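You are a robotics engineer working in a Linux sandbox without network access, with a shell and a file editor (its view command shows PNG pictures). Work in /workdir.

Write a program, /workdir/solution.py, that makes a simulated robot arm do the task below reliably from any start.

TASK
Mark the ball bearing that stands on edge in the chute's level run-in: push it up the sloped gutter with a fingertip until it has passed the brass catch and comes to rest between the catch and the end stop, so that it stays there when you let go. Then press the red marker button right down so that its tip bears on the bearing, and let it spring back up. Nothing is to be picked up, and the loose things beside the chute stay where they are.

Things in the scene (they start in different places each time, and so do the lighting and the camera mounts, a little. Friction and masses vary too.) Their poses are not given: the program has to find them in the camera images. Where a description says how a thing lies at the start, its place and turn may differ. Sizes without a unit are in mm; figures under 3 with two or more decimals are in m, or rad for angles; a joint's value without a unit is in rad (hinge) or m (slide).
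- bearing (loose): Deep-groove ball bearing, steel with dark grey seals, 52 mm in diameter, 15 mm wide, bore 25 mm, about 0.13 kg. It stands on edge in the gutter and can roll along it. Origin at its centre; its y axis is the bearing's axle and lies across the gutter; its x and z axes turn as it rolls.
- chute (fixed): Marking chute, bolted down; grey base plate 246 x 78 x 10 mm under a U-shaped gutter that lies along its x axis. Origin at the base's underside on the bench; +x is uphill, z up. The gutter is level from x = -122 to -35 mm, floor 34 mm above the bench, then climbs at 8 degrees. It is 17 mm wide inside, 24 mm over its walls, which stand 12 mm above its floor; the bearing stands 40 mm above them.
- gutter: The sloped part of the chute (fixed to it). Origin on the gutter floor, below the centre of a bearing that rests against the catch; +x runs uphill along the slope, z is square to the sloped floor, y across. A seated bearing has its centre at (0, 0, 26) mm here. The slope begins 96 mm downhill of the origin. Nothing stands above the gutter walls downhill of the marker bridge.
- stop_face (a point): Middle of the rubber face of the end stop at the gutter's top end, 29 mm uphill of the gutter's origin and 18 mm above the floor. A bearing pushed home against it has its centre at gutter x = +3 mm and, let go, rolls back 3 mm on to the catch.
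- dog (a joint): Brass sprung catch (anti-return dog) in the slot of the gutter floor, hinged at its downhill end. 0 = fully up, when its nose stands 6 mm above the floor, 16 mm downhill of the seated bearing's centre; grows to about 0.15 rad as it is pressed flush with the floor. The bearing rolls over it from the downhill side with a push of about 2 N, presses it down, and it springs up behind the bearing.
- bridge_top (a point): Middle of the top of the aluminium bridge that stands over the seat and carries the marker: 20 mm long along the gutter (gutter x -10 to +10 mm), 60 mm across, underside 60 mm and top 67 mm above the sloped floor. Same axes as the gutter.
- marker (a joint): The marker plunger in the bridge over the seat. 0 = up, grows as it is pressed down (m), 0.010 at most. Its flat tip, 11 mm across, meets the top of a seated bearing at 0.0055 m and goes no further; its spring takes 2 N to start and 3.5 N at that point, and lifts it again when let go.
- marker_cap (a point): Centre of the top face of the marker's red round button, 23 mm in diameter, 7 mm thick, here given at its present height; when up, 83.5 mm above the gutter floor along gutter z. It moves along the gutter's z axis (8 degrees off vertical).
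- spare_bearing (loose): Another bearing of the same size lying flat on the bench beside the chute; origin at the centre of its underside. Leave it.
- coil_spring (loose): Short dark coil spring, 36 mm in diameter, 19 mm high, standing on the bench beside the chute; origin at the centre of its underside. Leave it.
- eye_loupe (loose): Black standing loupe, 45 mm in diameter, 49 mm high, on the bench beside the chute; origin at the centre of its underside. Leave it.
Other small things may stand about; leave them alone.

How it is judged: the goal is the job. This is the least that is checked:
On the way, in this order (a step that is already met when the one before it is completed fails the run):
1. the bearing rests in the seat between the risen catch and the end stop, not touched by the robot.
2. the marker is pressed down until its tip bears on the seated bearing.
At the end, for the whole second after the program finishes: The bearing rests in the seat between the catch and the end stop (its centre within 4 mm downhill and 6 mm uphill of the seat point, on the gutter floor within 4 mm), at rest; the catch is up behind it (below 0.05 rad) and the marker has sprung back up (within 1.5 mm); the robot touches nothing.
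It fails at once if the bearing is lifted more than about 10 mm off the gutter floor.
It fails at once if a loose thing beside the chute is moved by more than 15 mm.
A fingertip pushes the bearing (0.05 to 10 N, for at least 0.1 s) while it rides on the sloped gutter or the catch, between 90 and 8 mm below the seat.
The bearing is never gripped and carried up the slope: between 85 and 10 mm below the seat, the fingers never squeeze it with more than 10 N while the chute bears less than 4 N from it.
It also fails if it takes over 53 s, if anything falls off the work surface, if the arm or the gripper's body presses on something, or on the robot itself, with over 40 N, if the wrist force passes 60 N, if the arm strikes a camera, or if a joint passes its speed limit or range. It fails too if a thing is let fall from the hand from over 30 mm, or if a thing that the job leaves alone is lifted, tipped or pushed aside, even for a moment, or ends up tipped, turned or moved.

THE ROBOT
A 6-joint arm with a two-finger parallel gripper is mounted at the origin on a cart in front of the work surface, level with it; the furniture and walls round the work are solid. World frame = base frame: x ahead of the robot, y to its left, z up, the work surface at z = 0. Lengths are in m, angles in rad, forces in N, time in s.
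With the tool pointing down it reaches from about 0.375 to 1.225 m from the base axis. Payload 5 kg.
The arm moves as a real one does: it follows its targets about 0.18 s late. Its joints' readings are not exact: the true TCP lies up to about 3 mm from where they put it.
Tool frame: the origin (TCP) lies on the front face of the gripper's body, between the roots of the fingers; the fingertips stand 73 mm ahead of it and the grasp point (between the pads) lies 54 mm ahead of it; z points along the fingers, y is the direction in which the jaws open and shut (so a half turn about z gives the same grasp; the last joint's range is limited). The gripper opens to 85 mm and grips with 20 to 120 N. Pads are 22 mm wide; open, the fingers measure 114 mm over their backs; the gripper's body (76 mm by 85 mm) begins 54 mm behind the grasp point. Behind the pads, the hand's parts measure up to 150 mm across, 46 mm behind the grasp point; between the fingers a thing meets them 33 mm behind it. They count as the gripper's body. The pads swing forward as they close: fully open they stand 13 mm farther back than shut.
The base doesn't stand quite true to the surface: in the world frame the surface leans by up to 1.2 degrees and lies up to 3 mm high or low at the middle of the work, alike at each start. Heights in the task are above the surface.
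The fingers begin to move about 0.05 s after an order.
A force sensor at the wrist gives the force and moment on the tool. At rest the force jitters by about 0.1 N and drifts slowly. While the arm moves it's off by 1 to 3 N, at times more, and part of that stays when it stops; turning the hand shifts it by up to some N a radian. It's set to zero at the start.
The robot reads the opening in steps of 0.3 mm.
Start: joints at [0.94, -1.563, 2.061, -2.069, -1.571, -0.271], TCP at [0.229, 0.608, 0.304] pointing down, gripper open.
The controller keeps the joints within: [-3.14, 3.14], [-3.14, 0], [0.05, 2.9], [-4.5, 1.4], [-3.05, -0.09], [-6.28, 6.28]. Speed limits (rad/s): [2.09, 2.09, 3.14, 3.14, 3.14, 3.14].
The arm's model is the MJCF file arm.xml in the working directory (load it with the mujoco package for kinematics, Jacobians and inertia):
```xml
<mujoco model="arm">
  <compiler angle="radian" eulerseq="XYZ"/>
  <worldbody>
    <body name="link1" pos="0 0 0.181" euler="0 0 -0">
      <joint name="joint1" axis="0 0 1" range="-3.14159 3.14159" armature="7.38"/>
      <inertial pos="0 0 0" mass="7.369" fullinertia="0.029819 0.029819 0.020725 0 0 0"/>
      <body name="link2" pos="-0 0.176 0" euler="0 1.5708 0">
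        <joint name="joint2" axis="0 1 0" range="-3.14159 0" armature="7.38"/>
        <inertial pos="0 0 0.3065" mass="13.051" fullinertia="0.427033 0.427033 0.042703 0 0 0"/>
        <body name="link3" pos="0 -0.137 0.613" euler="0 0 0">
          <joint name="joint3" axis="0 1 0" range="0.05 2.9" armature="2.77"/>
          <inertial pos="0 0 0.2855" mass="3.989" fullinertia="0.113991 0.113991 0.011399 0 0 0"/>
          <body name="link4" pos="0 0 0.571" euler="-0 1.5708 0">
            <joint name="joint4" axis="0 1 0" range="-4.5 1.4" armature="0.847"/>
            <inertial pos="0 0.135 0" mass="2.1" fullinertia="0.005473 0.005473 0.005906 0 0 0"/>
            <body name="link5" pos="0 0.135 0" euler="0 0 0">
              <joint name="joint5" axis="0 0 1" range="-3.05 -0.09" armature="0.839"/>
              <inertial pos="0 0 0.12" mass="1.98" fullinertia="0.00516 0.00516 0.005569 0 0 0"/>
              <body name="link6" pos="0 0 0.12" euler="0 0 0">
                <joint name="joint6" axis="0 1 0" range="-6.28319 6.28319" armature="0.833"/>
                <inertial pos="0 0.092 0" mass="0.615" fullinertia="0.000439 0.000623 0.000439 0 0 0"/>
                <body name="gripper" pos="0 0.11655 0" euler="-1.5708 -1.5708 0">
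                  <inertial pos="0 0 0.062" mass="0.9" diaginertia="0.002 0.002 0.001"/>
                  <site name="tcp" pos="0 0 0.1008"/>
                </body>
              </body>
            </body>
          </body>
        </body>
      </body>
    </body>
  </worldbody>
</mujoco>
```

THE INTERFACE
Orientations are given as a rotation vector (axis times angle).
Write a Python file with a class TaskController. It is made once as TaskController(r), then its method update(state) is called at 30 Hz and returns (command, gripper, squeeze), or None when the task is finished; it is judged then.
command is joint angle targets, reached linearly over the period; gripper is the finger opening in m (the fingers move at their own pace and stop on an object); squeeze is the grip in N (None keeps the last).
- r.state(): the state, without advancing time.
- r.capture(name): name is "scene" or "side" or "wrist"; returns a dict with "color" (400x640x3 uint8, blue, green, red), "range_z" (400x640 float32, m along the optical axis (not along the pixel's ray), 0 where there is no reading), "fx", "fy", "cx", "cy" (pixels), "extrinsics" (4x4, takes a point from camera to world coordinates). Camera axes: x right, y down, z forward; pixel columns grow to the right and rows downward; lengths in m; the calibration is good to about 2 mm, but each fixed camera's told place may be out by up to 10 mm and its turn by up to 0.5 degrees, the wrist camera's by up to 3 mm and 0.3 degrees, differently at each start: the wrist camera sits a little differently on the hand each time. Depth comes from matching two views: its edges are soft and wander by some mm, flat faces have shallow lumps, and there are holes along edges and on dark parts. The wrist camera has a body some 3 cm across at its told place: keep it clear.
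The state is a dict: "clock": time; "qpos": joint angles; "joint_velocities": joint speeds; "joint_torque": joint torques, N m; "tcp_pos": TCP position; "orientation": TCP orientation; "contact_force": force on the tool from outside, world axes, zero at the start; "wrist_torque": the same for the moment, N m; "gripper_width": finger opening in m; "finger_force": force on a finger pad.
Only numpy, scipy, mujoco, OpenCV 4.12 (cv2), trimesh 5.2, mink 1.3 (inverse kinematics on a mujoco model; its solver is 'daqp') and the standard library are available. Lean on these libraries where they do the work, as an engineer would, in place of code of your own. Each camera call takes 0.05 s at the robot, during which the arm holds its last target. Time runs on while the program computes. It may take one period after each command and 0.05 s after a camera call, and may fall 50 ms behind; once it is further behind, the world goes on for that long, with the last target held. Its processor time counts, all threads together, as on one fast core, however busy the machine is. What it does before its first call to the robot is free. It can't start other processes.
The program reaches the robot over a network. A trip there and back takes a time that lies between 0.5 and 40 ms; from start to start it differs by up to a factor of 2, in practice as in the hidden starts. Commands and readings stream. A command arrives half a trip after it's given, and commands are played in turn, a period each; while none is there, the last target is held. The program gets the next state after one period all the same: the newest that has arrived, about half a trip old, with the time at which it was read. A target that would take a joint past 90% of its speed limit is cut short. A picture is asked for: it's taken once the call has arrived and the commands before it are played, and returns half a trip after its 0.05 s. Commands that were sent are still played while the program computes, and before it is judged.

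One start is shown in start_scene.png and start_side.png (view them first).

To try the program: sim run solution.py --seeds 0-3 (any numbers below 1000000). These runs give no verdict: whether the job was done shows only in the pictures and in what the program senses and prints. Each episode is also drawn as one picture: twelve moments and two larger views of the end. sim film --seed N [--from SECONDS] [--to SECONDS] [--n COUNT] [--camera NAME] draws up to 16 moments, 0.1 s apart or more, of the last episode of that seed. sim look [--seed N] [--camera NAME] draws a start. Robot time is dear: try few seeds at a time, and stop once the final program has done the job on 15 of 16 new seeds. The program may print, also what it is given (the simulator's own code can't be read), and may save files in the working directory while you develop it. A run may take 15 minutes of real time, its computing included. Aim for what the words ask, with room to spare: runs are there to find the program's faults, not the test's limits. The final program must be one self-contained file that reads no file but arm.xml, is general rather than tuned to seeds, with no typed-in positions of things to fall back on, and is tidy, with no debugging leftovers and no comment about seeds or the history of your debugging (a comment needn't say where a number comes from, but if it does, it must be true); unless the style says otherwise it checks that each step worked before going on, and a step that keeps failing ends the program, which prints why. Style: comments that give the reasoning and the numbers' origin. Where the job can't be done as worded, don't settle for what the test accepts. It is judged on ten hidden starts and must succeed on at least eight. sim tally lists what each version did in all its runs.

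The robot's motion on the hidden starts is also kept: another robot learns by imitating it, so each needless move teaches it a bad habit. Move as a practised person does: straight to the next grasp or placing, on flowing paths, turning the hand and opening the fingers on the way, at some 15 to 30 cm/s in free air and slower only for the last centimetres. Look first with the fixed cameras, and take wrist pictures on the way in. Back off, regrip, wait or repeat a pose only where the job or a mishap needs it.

View /workdir/start_scene.png

View /workdir/start_side.png

```bash
cd /workdir; ls -la; sim --help; cat arm.xml | head -5; nproc
```

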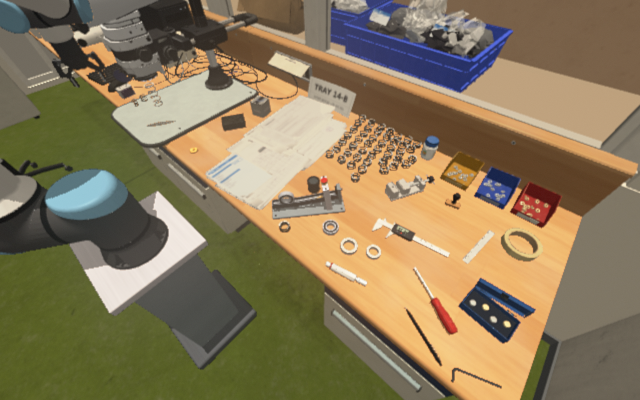

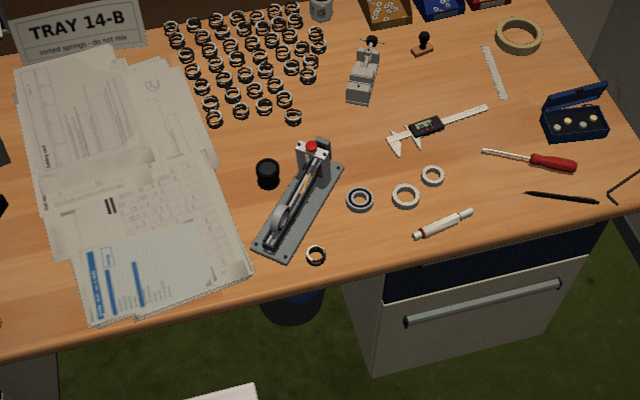

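```text
total 772
drwxr-xr-x  3 agent agent   4096 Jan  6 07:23 .
drwxr-xr-x 23 root  root    4096 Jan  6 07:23 ..
-rw-r--r--  1 agent agent   1916 Jan  1  1970 arm.xml
drwxr-xr-x  2 agent agent   4096 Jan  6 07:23 pics
-rw-r--r--  1 agent agent 360741 Jan  1  1970 start_scene.png
-rw-r--r--  1 agent agent 407961 Jan  1  1970 start_side.png
usage: sim [-h] {run,look,film,tally} ...

positional arguments:
  {run,look,film,tally}

options:
  -h, --help            show this help message and exit
<mujoco model="arm">
  <compiler angle="radian" eulerseq="XYZ"/>
  <worldbody>
    <body name="link1" pos="0 0 0.181" euler="0 0 -0">
      <joint name="joint1" axis="0 0 1" range="-3.14159 3.14159" armature="7.38"/>
4
```

```bash
cd /workdir; for c in run look film tally; do sim $c --help; done; ls pics; sim look --seed 1; sim look --seed 2 --camera wrist; sim tally
```

```text
usage: sim run [-h] [--seeds SEEDS] [--film] program

positional arguments:
  program

options:
  -h, --help     show this help message and exit
  --seeds SEEDS
  --film
usage: sim look [-h] [--seed SEED] [--camera CAMERA]

options:
  -h, --help       show this help message and exit
  --seed SEED
  --camera CAMERA
usage: sim film [-h] [--seed SEED] [--from START] [--to STOP] [--n N]
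                [--camera CAMERA]

options:
  -h, --help       show this help message and exit
  --seed SEED
  --from START
  --to STOP
  --n N
  --camera CAMERA
usage: sim tally [-h] [program]

positional arguments:
  program

options:
  -h, --help  show this help message and exit
picture: /workdir/pics/look_1.png
picture: /workdir/pics/look_2.png
no runs yet
```

View /workdir/pics/look_1.png

View /workdir/pics/look_2.png

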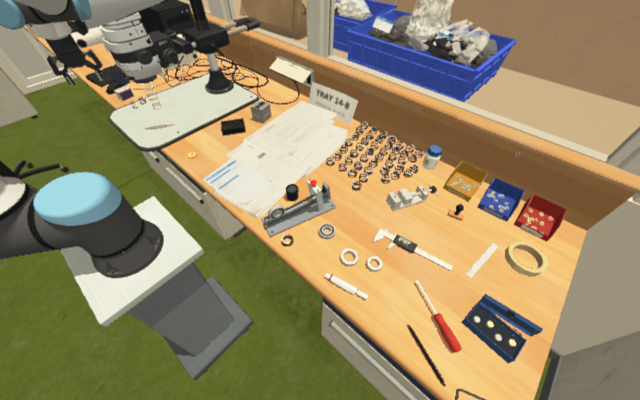

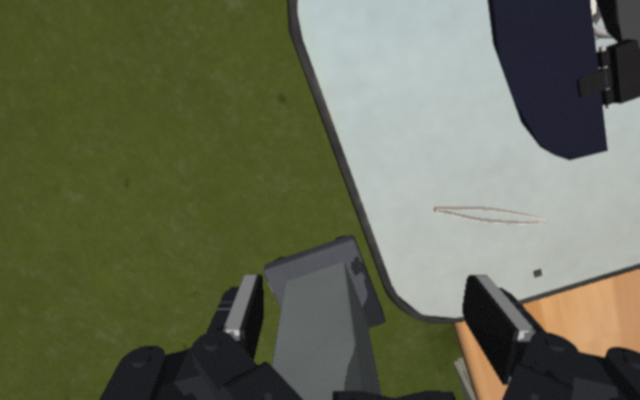

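```bash
cd /workdir; mkdir -p data; cat > grab.py <<'E'
import numpy as np, pickle, glob
class TaskController:
    def __init__(s,r):
        d={n:r.capture(n) for n in ("scene","side","wrist")}
        d['state']=r.state()
        pickle.dump(d,open('/workdir/data/start_%d.pkl'%len(glob.glob('/workdir/data/start_*')),'wb'))
        np.set_printoptions(precision=4,suppress=True)
        for n in ("scene","side","wrist"): print(n,d[n]['fx'],d[n]['cx'],d[n]['cy'],d[n]['extrinsics'])
        print(d['state'])
    def update(s,st): return None
E
sim run grab.py --seeds 0-0; sim run grab.py --seeds 1-5 | tail -30; ls data
```

```text
seed 0: ran (1.5 s)
  peaks (forces smoothed over 0.04 s; joint_speed as a share of its limit): {'wrist_N': 0.04, 'joint_speed': 0.0}
  printed:
    scene 273.44223265626323 316.2875955704757 195.12829971683195 [[ 0.6693 -0.5792  0.4654  0.0586]
     [-0.7423 -0.4942  0.4525 -0.7369]
     [-0.0321 -0.6483 -0.7607  0.736 ]
     [ 0.      0.      0.      1.    ]]
    side 746.2962911956241 314.0428121685475 181.7119836562263 [[-0.3131 -0.7584  0.5717 -0.3037]
     [-0.9496  0.2587 -0.1769 -0.1218]
     [-0.0137 -0.5983 -0.8011  1.1541]
     [ 0.      0.      0.      1.    ]]
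    wrist 352.83806407975356 318.5791109414422 200.05752794268216 [[ 0.9359 -0.3333 -0.1142  0.2407]
     [-0.3523 -0.8851 -0.304   0.6934]
     [ 0.0002  0.3247 -0.9458  0.3749]
     [ 0.      0.      0.      1.    ]]
    {'clock': 0.1917, 'qpos': array([ 0.94  , -1.5633,  2.0612, -2.0688, -1.5708, -0.271 ]), 'joint_velocities': array([-0.001 , -0.0026, -0.0011, -0.0005,  0.0011, -0.0041]), 'joint_torque': array([ -0.2738, -42.1461, -41.5176,  -4.1574,  -0.0206,   0.061 ]), 'tcp_pos': array([0.2289, 0.6084, 0.3039]), 'orientation': array([-2.5831, -1.7881, -0.0002]), 'contact_force': array([ 0.0437,  0.0445, -0.0165]), 'wrist_torque': array([ 0.0065, -0.0037, -0.0038]), 'finger_force': 0.0, 'gripper_width': 0.085273}
1 run
    scene 273.44223265626323 316.2875955704757 195.12829971683195 [[ 0.6709 -0.5785  0.4639  0.0697]
     [-0.7415 -0.5195  0.4246 -0.7119]
     [-0.0046 -0.6289 -0.7775  0.7601]
     [ 0.      0.      0.      1.    ]]
    side 746.2962911956241 314.0428121685475 181.7119836562263 [[-0.2863 -0.7675  0.5736 -0.297 ]
     [-0.9581  0.2221 -0.181  -0.1174]
     [ 0.0115 -0.6013 -0.7989  1.1784]
     [ 0.      0.      0.      1.    ]]
    wrist 352.83806407975356 318.5791109414422 200.05752794268216 [[ 0.9359 -0.3333 -0.1142  0.2407]
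     [-0.3523 -0.8851 -0.304   0.6934]
     [ 0.0002  0.3247 -0.9458  0.3749]
     [ 0.      0.      0.      1.    ]]
    {'clock': 0.1833, 'qpos': array([ 0.94  , -1.5633,  2.0612, -2.0688, -1.5708, -0.271 ]), 'joint_velocities': array([-0.0014, -0.0017, -0.0005,  0.0006, -0.0012,  0.    ]), 'joint_torque': array([ -0.3281, -42.2392, -41.468 ,  -4.1162,  -0.0344,   0.0243]), 'tcp_pos': array([0.2289, 0.6084, 0.3039]), 'orientation': array([-2.5831, -1.7881, -0.0001]), 'contact_force': array([0.0813, 0.0535, 0.0365]), 'wrist_torque': array([-0.0093, -0.0052, -0.0122]), 'finger_force': 0.0, 'gripper_width': 0.085273}
seed 5: ran (1.49 s)
  peaks (forces smoothed over 0.04 s; joint_speed as a share of its limit): {'wrist_N': 0.04, 'joint_speed': 0.0}
  printed:
    scene 273.44223265626323 316.2875955704757 195.12829971683195 [[ 0.6553 -0.5656  0.5007  0.0674]
     [-0.7552 -0.4776  0.4489 -0.7067]
     [-0.0148 -0.6723 -0.7401  0.7357]
     [ 0.      0.      0.      1.    ]]
    side 746.2962911956241 314.0428121685475 181.7119836562263 [[-0.2835 -0.7781  0.5605 -0.2771]
     [-0.9588  0.2408 -0.1507 -0.1279]
     [-0.0177 -0.5801 -0.8143  1.1657]
     [ 0.      0.      0.      1.    ]]
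    wrist 352.83806407975356 318.5791109414422 200.05752794268216 [[ 0.9359 -0.3333 -0.1142  0.2407]
     [-0.3523 -0.8851 -0.304   0.6934]
     [ 0.0002  0.3247 -0.9458  0.3749]
     [ 0.      0.      0.      1.    ]]
    {'clock': 0.1833, 'qpos': array([ 0.94  , -1.5633,  2.0612, -2.0688, -1.5708, -0.271 ]), 'joint_velocities': array([ 0.0038,  0.0014,  0.0003, -0.0011,  0.0001,  0.0014]), 'joint_torque': array([ -0.2482, -42.2605, -41.5275,  -4.1629,  -0.0964,   0.0358]), 'tcp_pos': array([0.2289, 0.6084, 0.3039]), 'orientation': array([-2.583 , -1.7881, -0.0002]), 'contact_force': array([ 0.0454, -0.0129, -0.0031]), 'wrist_torque': array([0.0047, 0.0104, 0.004 ]), 'finger_force': 0.0, 'gripper_width': 0.085273}
5 run
start_0.pkl
start_1.pkl
start_2.pkl
start_3.pkl
start_4.pkl
start_5.pkl
```

```bash
cd /workdir; cat > viz.py <<'E'
import numpy as np, pickle, cv2
def cloud(c):
    z=c['range_z']; v,u=np.mgrid[:400,:640]
    P=np.stack([(u-c['cx'])/c['fx']*z,(v-c['cy'])/c['fy']*z,z],-1)
    E=np.array(c['extrinsics']); return P@E[:3,:3].T+E[:3,3]
def hmap(c,lo=-.01,hi=.14):
    h=cloud(c)[...,2]; im=cv2.applyColorMap(np.clip((h-lo)/(hi-lo)*255,0,255).astype(np.uint8),cv2.COLORMAP_TURBO); im[c['range_z']==0]=0; return im
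E
python -c "
from viz import *
rows=[];r2=[]
for i in range(6):
    d=pickle.load(open(f'data/start_{i}.pkl','rb'));c=d['side']
    rows.append(cv2.resize(np.hstack([c['color'][90:310,190:420],hmap(c)[90:310,190:420]]),None,fx=2,fy=2,interpolation=cv2.INTER_CUBIC))
cv2.imwrite('pics/a.png',np.vstack([np.hstack(rows[i:i+2]) for i in (0,2,4)]))
d=pickle.load(open(f'data/start_0.pkl','rb'))
cv2.imwrite('pics/b.png',np.vstack([np.hstack([hmap(d['scene'],-.05,.5),hmap(d['side'],-.05,.5)]),np.hstack([hmap(d['wrist'],-.05,.5),d['wrist']['color']])]))
"
```

View /workdir/pics/a.png

View /workdir/pics/b.png

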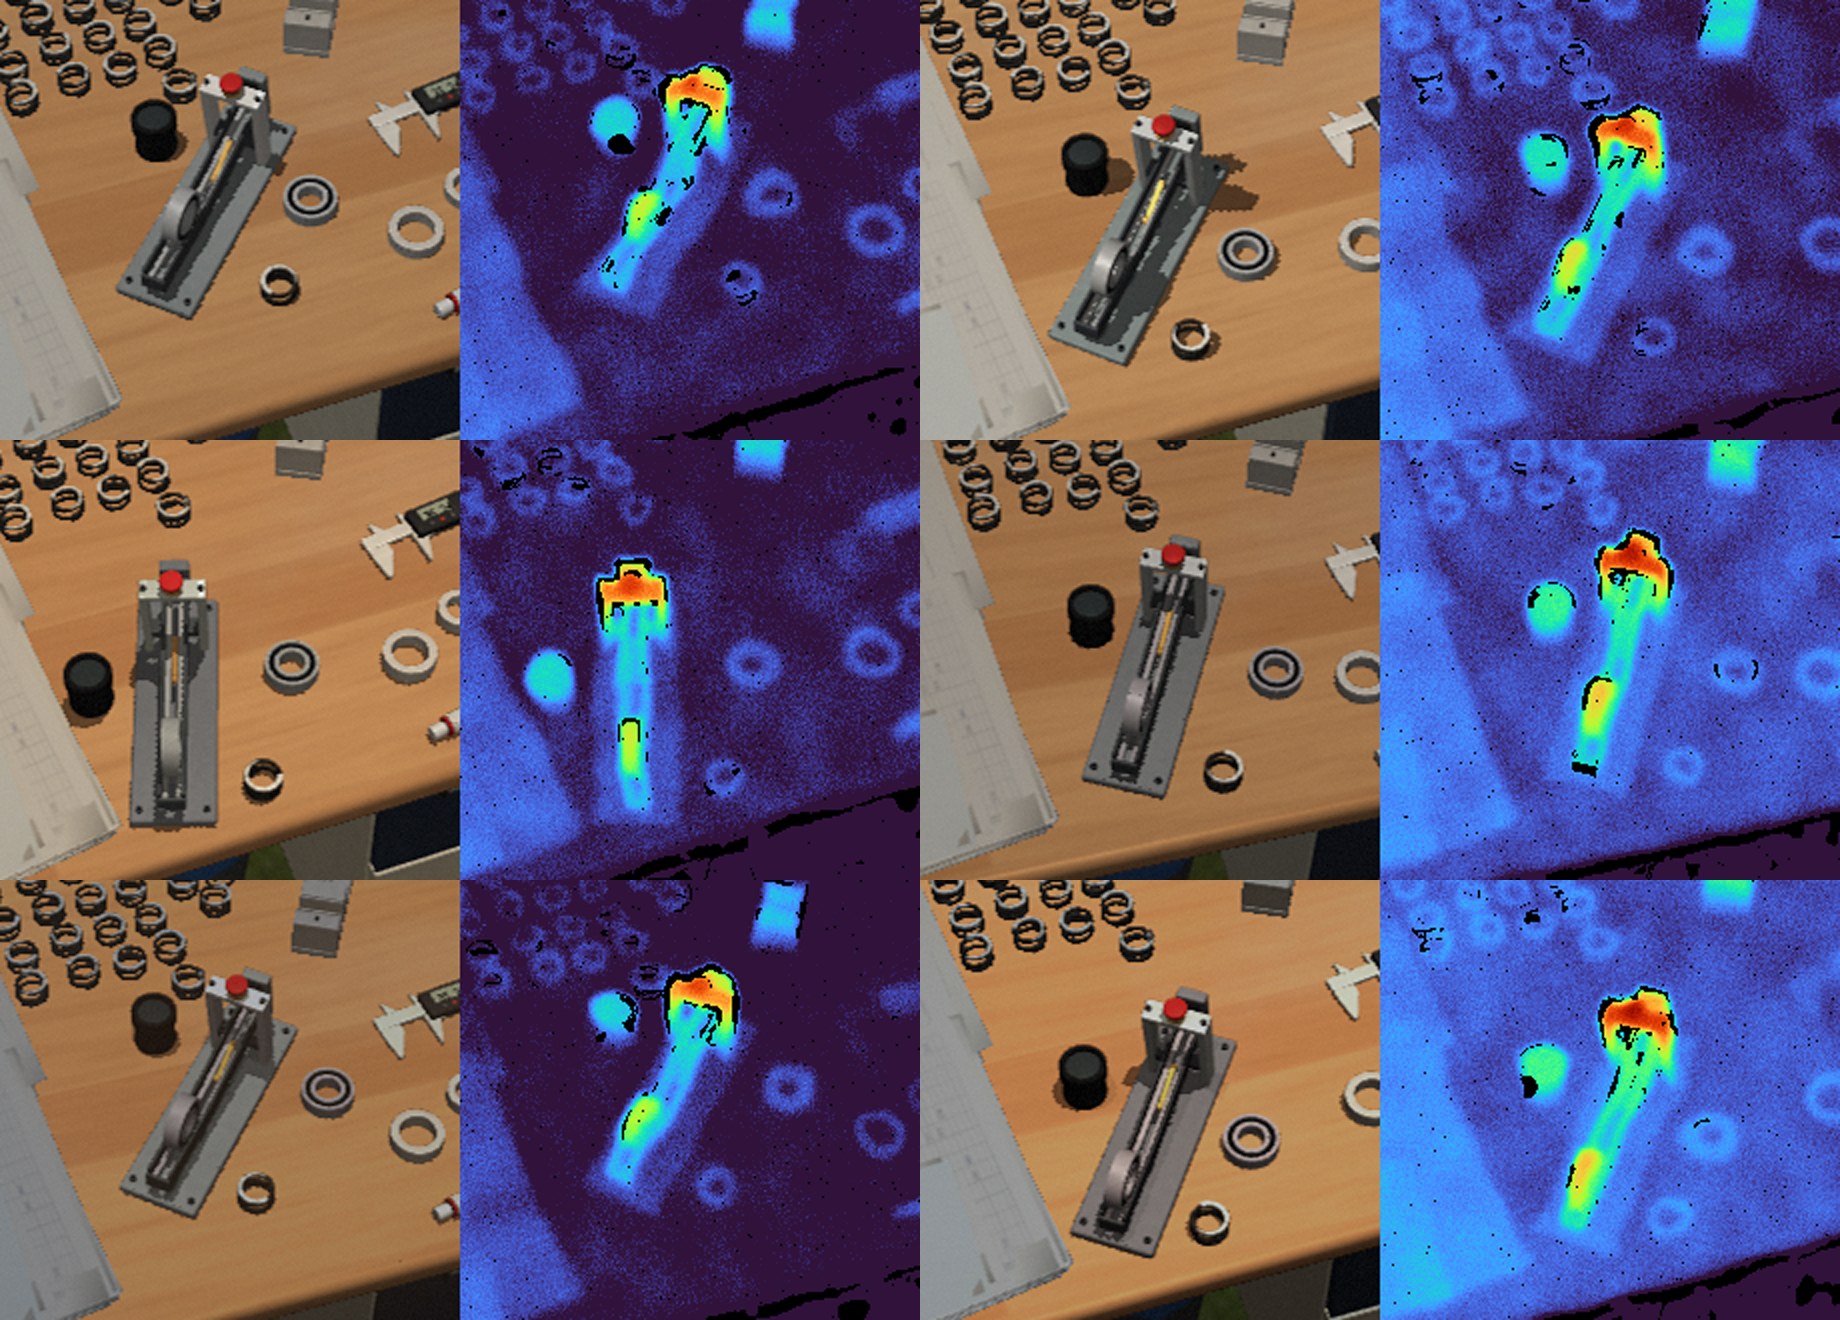

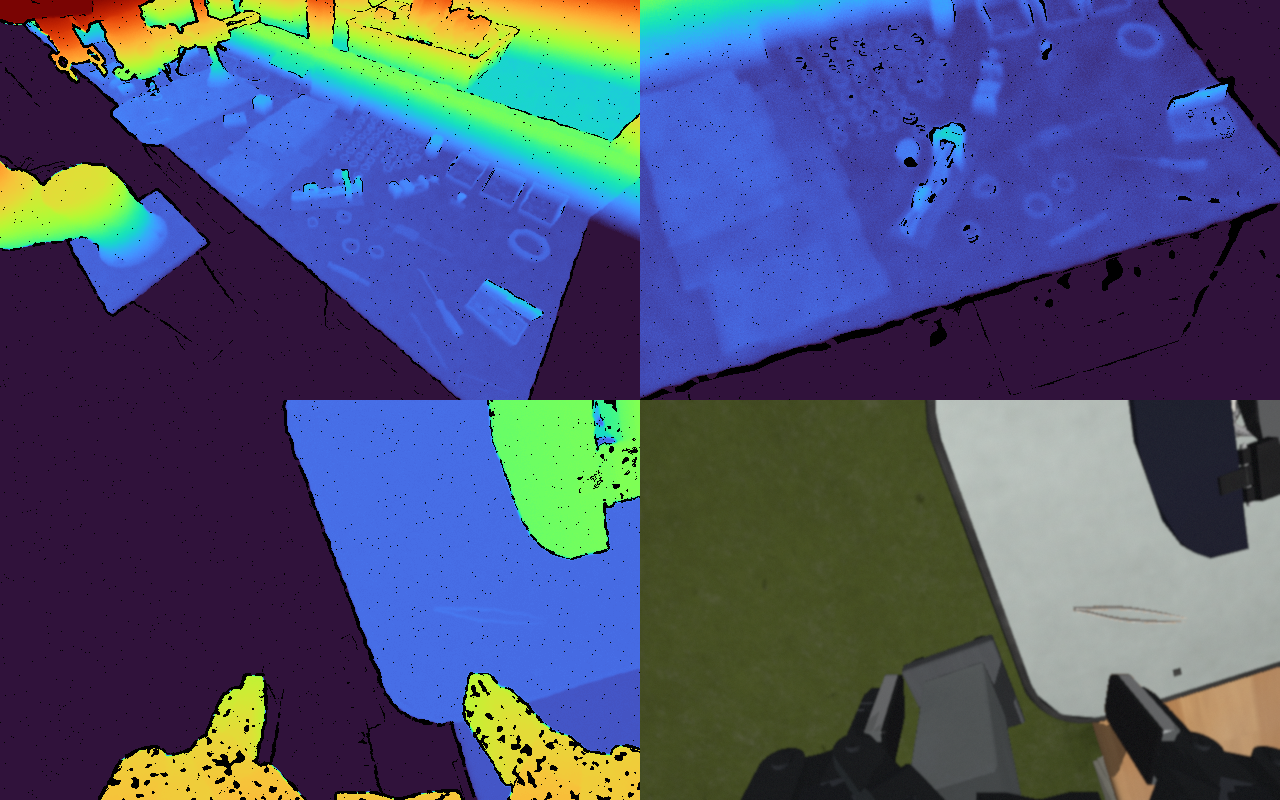

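```bash
cd /workdir; python -c "
from viz import *
im=np.full((900,700),-1.0)
for i in range(6):
    d=pickle.load(open(f'data/start_{i}.pkl','rb'))
    c=d['side'];P=cloud(c);b,g,r=c['color'].astype(int).transpose(2,0,1)
    m=(r>2.5*g)&(r>90)&(P[...,2]>.1)&(P[...,2]<.15)&(P[...,0]<.8)&(c['range_z']>0)
    cap=np.median(P[m],0)
    q=P[(c['range_z']>0)&(P[...,2]>.065)&(P[...,2]<.1)]; dd=np.linalg.norm(q[:,:2]-cap[:2],axis=1); q=q[(dd>.07)&(dd<.18)&(q[:,0]<cap[0])]
    be=np.median(q,0);v=cap-be
    print(m.sum(),cap.round(3),be.round(3),np.degrees(np.arctan2(v[1],v[0])).round(1),np.hypot(*v[:2]).round(3))
    if i==0:
      for n in ('scene','side','wrist'):
        P=cloud(d[n])[d[n]['range_z']>0]
        u=((P[:,0]+.2)*500).astype(int);v=((1.0-P[:,1])*500).astype(int);k=(u>=0)&(u<700)&(v>=0)&(v<900)
        np.maximum.at(im,(v[k],u[k]),P[k,2])
o=cv2.applyColorMap(np.clip((im+.05)/.65*255,0,255).astype(np.uint8),cv2.COLORMAP_TURBO);o[im<-.1]=0
for x in np.arange(0,1.2,.2): cv2.line(o,(int((x+.2)*500),0),(int((x+.2)*500),900),(90,90,90));cv2.putText(o,'%.1f'%x,(int((x+.2)*500),890),0,.4,(255,255,255))
for y in np.arange(-.6,1,.2): cv2.line(o,(0,int((1-y)*500)),(700,int((1-y)*500)),(90,90,90));cv2.putText(o,'%.1f'%y,(0,int((1-y)*500)),0,.4,(255,255,255))
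cv2.imwrite('pics/a.png',o)
"
```

View /workdir/pics/a.png

```text
64 [ 0.555 -0.372  0.11 ] [ 0.464 -0.296  0.069] -39.9 0.118
80 [ 0.544 -0.338  0.118] [ 0.447 -0.258  0.074] -39.1 0.125
80 [ 0.498 -0.312  0.115] [ 0.368 -0.268  0.071] -18.6 0.137
89 [ 0.524 -0.354  0.125] [ 0.405 -0.294  0.077] -27.2 0.133
72 [ 0.558 -0.374  0.112] [ 0.464 -0.293  0.068] -40.8 0.124
90 [ 0.493 -0.343  0.127] [ 0.373 -0.259  0.077] -35.0 0.147
```

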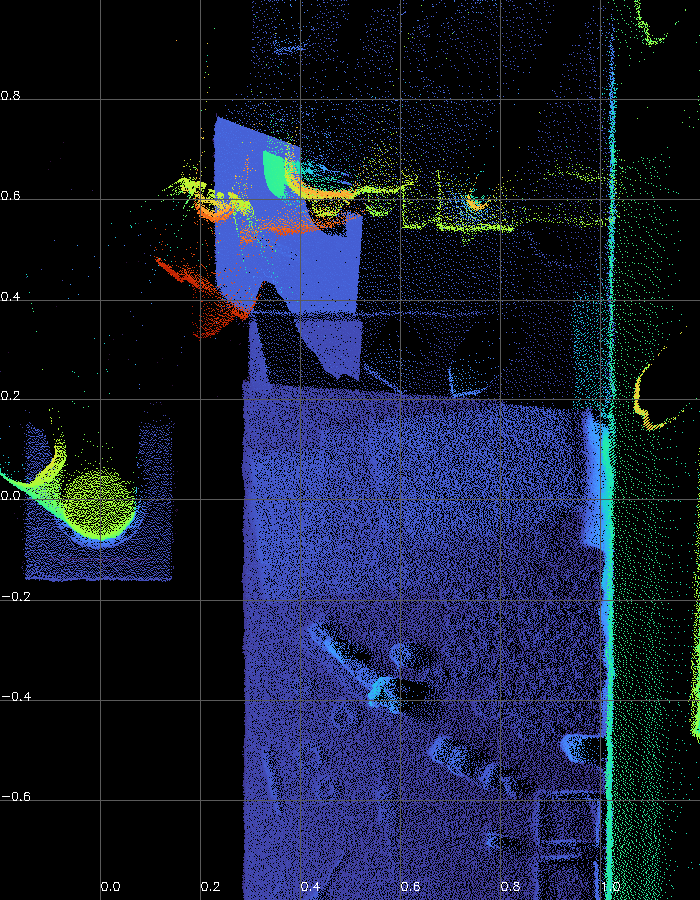

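```bash
cd /workdir; python -c "
from viz import *
d=pickle.load(open('data/start_0.pkl','rb'));c=d['scene']
P=cloud(c)
def cm(a,lo,hi):
    im=cv2.applyColorMap(np.clip((a-lo)/(hi-lo)*255,0,255).astype(np.uint8),cv2.COLORMAP_TURBO); im[c['range_z']==0]=0; return im
s=np.s_[:130,:260]
cv2.imwrite('pics/a.png',cv2.resize(np.vstack([np.hstack([c['color'][s],cm(P[...,0],0,.6)[s]]),np.hstack([cm(P[...,1],.3,.8)[s],cm(P[...,2],0,.7)[s]])]),None,fx=3.5,fy=3.5,interpolation=cv2.INTER_CUBIC))
"; sim look --seed 0 --camera foo
```

View /workdir/pics/a.png

```bash
cd /workdir; ls pics
```

```text
refused: cameras: scene, side, wrist
```

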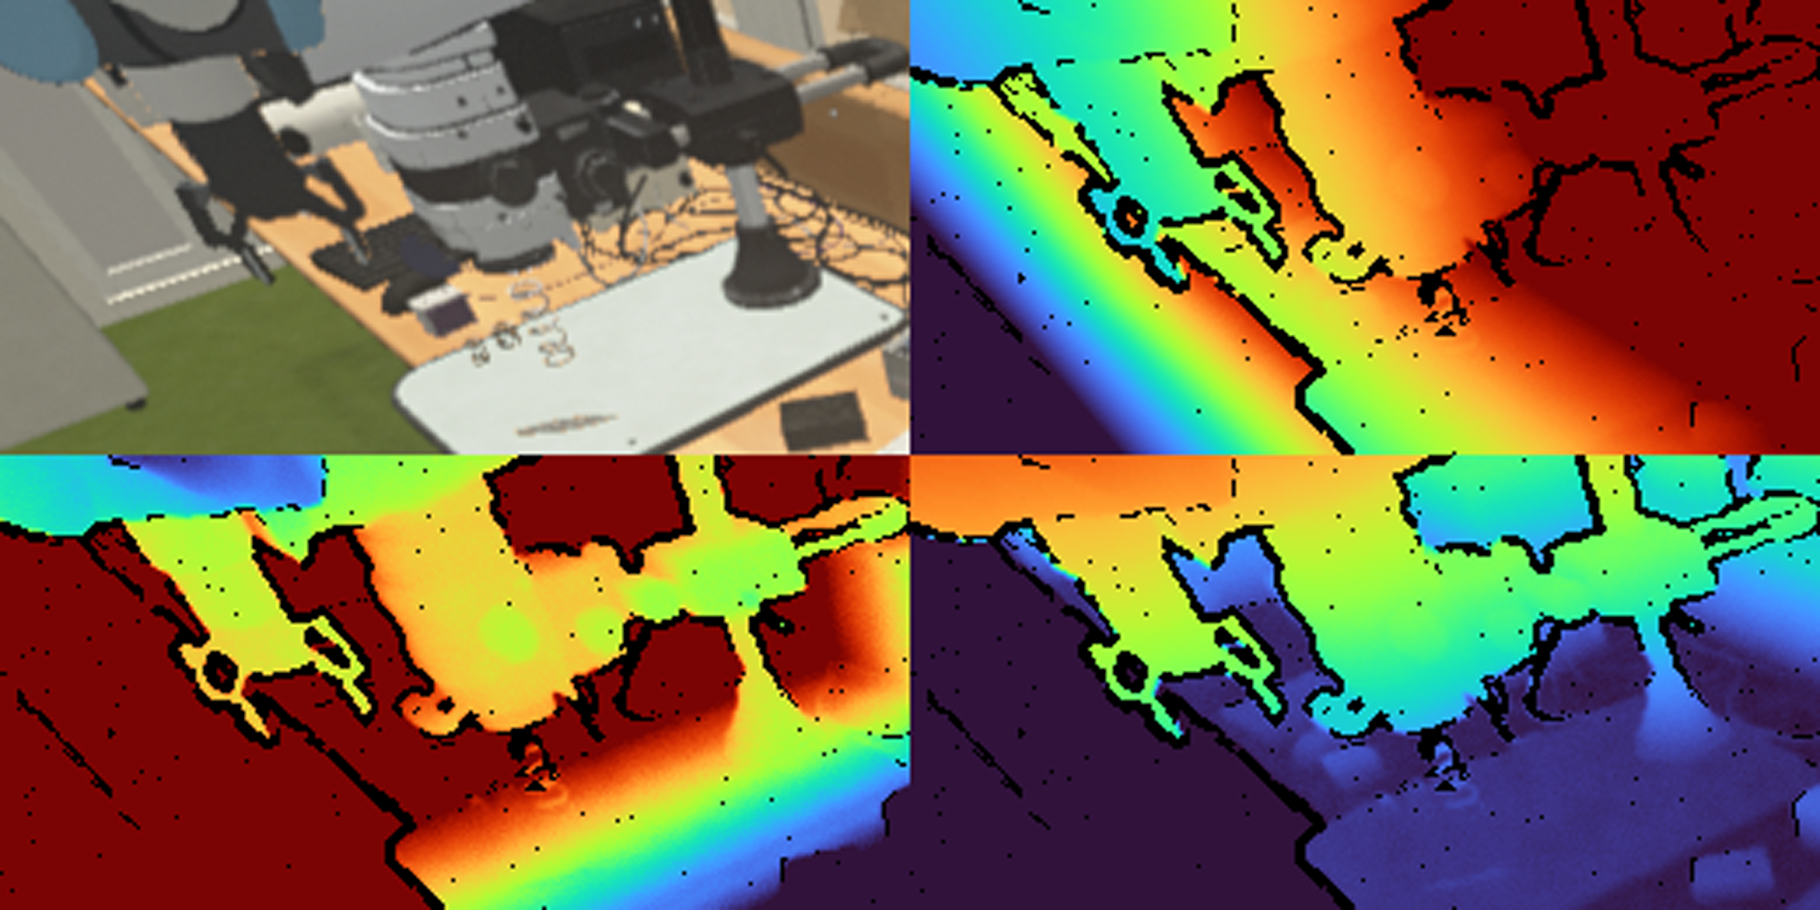

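```text
a.png
b.png
look_1.png
look_2.png
```

```bash
cd /workdir; cat > explore.py <<'E'
import numpy as np, pickle, glob, mujoco, mink, cv2
from scipy.spatial.transform import Rotation as Rot
def cloud(c):
    z=c['range_z']; v,u=np.mgrid[:400,:640]
    P=np.stack([(u-c['cx'])/c['fx']*z,(v-c['cy'])/c['fy']*z,z],-1)
    E=np.array(c['extrinsics']); return P@E[:3,:3].T+E[:3,3]
def R(psi,b):
    h=np.array([np.cos(psi),np.sin(psi),0]);u=np.array([0,0,1.])
    x=np.cos(b)*h+np.sin(b)*u;z=np.sin(b)*h-np.cos(b)*u
    return np.c_[x,np.cross(z,x),z]
class TaskController:
    def __init__(s,r):
        s.m=mujoco.MjModel.from_xml_path('arm.xml');s.c=mink.Configuration(s.m);s.t=mink.FrameTask('tcp','site',1,1)
        s.r=r;s.g=s.run();s.d={}
    def ik(s,p):
        Rm=R(p[3],p[4]);s.t.set_target(mink.SE3.from_rotation_and_translation(mink.SO3.from_matrix(Rm),p[:3]-.073*Rm[:,2]))
        for _ in range(3): s.c.integrate_inplace(mink.solve_ik(s.c,[s.t],1,'daqp',1e-9),1)
        return s.c.q.copy()
    def go(s,p,T,snap=None,at=None):
        p=np.array(p);n=int(T*30);a=s.p
        for i in range(1,n+1):
            u=i/n;s.p=a+(p-a)*u*u*(3-2*u);yield s.ik(s.p)
            if at and i==int(n*at): s.d[snap+'_mv']=s.r.capture('wrist');s.d[snap+'_mv']['st']=s.r.state()
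        if snap:
            for _ in range(15): yield s.c.q.copy()
            s.d[snap]=s.r.capture('wrist');s.d[snap]['st']=s.st;print(snap,s.st['qpos'].round(2),s.st['contact_force'].round(1))
    def run(s):
        c=s.d['side']=s.r.capture('side');P=cloud(c);b,g,r=c['color'].astype(int).transpose(2,0,1)
        m=(r>2.5*g)&(r>90)&(P[...,2]>.1)&(P[...,2]<.15)&(P[...,0]<.8)&(c['range_z']>0)
        cap=np.median(P[m],0)
        q=P[(c['range_z']>0)&(P[...,2]>.065)&(P[...,2]<.1)]; dd=np.linalg.norm(q[:,:2]-cap[:2],axis=1); q=q[(dd>.07)&(dd<.18)&(q[:,0]<cap[0]-.05)]
        be=np.median(q,0);v=cap-be;psi=np.arctan2(v[1],v[0]);h=np.array([np.cos(psi),np.sin(psi)]);l=np.array([-h[1],h[0]])
        s.c.update(s.st['qpos']);Rm=Rot.from_rotvec(s.st['orientation']).as_matrix()
        s.p=np.r_[s.st['tcp_pos']+.073*Rm[:,2],np.arctan2(Rm[1,0],Rm[0,0]),0]
        yield from s.go([.229,.38,.23,s.p[3]-.15,0],1.2)
        D=np.radians
        yield from s.go([*(be[:2]+.1*l),.2,psi+.1,D(15)],3,'a',.9)
        s.d['scene']=s.r.capture('scene')
        yield from s.go([*(be[:2]-.02*h+.03*l),.17,psi,D(20)],1,'b',.5)
        yield from s.go([*(be[:2]-.04*h),.115,psi,D(12)],1,'c')
        yield from s.go([*(cap[:2]-.06*h),.135,psi,D(20)],1,'d')
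        yield from s.go([*(cap[:2]),.17,psi,D(8)],1,'e')
        pickle.dump(s.d,open('/workdir/data/ex_%d.pkl'%len(glob.glob('/workdir/data/ex_*')),'wb'))
    def update(s,st):
        s.st=st;q=next(s.g,None)
        return None if q is None else (q,0.,20)
E
sim run explore.py --seeds 2-2; sim run explore.py --seeds 4-4
python -c "
from viz import *
d=pickle.load(open('data/ex_0.pkl','rb'))
cv2.imwrite('pics/a.png',np.vstack([np.hstack([d[k]['color'] for k in 'abc']),np.hstack([hmap(d[k]) for k in 'abc']),np.hstack([d[k]['color'] for k in ['d','e','scene']]),np.hstack([hmap(d[k]) for k in ['d','e','b_mv']])]))"
```

View /workdir/pics/a.png

```text
seed 2: ran (12.57 s)
  peaks (forces smoothed over 0.04 s; joint_speed as a share of its limit): {'wrist_N': 1.02, 'joint_speed': 0.42}
  printed:
    a [-0.69 -1.82  2.43 -2.44 -1.54 -0.11] [-0.5  0.   0.2]
    b [-0.85 -1.89  2.57 -2.6  -1.51 -0.17] [-0.5 -0.5 -0.1]
    c [-0.92 -1.81  2.59 -2.55 -1.52 -0.24] [-0.8 -0.3  0.1]
    d [-0.88 -1.64  2.48 -2.75 -1.5  -0.2 ] [-1.  -0.4  0.2]
    e [-0.84 -1.56  2.23 -2.37 -1.55 -0.17] [-0.7 -0.7 -0.1]
seed 2 drawn, picture: /workdir/pics/film_7_2.png
1 run
seed 4: ran (12.56 s)
  peaks (forces smoothed over 0.04 s; joint_speed as a share of its limit): {'wrist_N': 1.02, 'joint_speed': 0.43}
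  printed:
    a [-0.71 -1.75  2.37 -2.46 -1.55 -0.08] [ 0.8  2.  -0.2]
    b [-0.86 -1.8   2.52 -2.64 -1.53 -0.12] [ 1.   1.5 -0. ]
    c [-0.92 -1.73  2.53 -2.58 -1.53 -0.19] [ 1.3  2.1 -0.5]
    d [-0.9  -1.58  2.43 -2.76 -1.51 -0.16] [ 0.6  1.7 -0. ]
    e [-0.86 -1.51  2.17 -2.37 -1.55 -0.14] [ 0.8  2.  -0.1]
seed 4 drawn, picture: /workdir/pics/film_8_4.png
1 run
```

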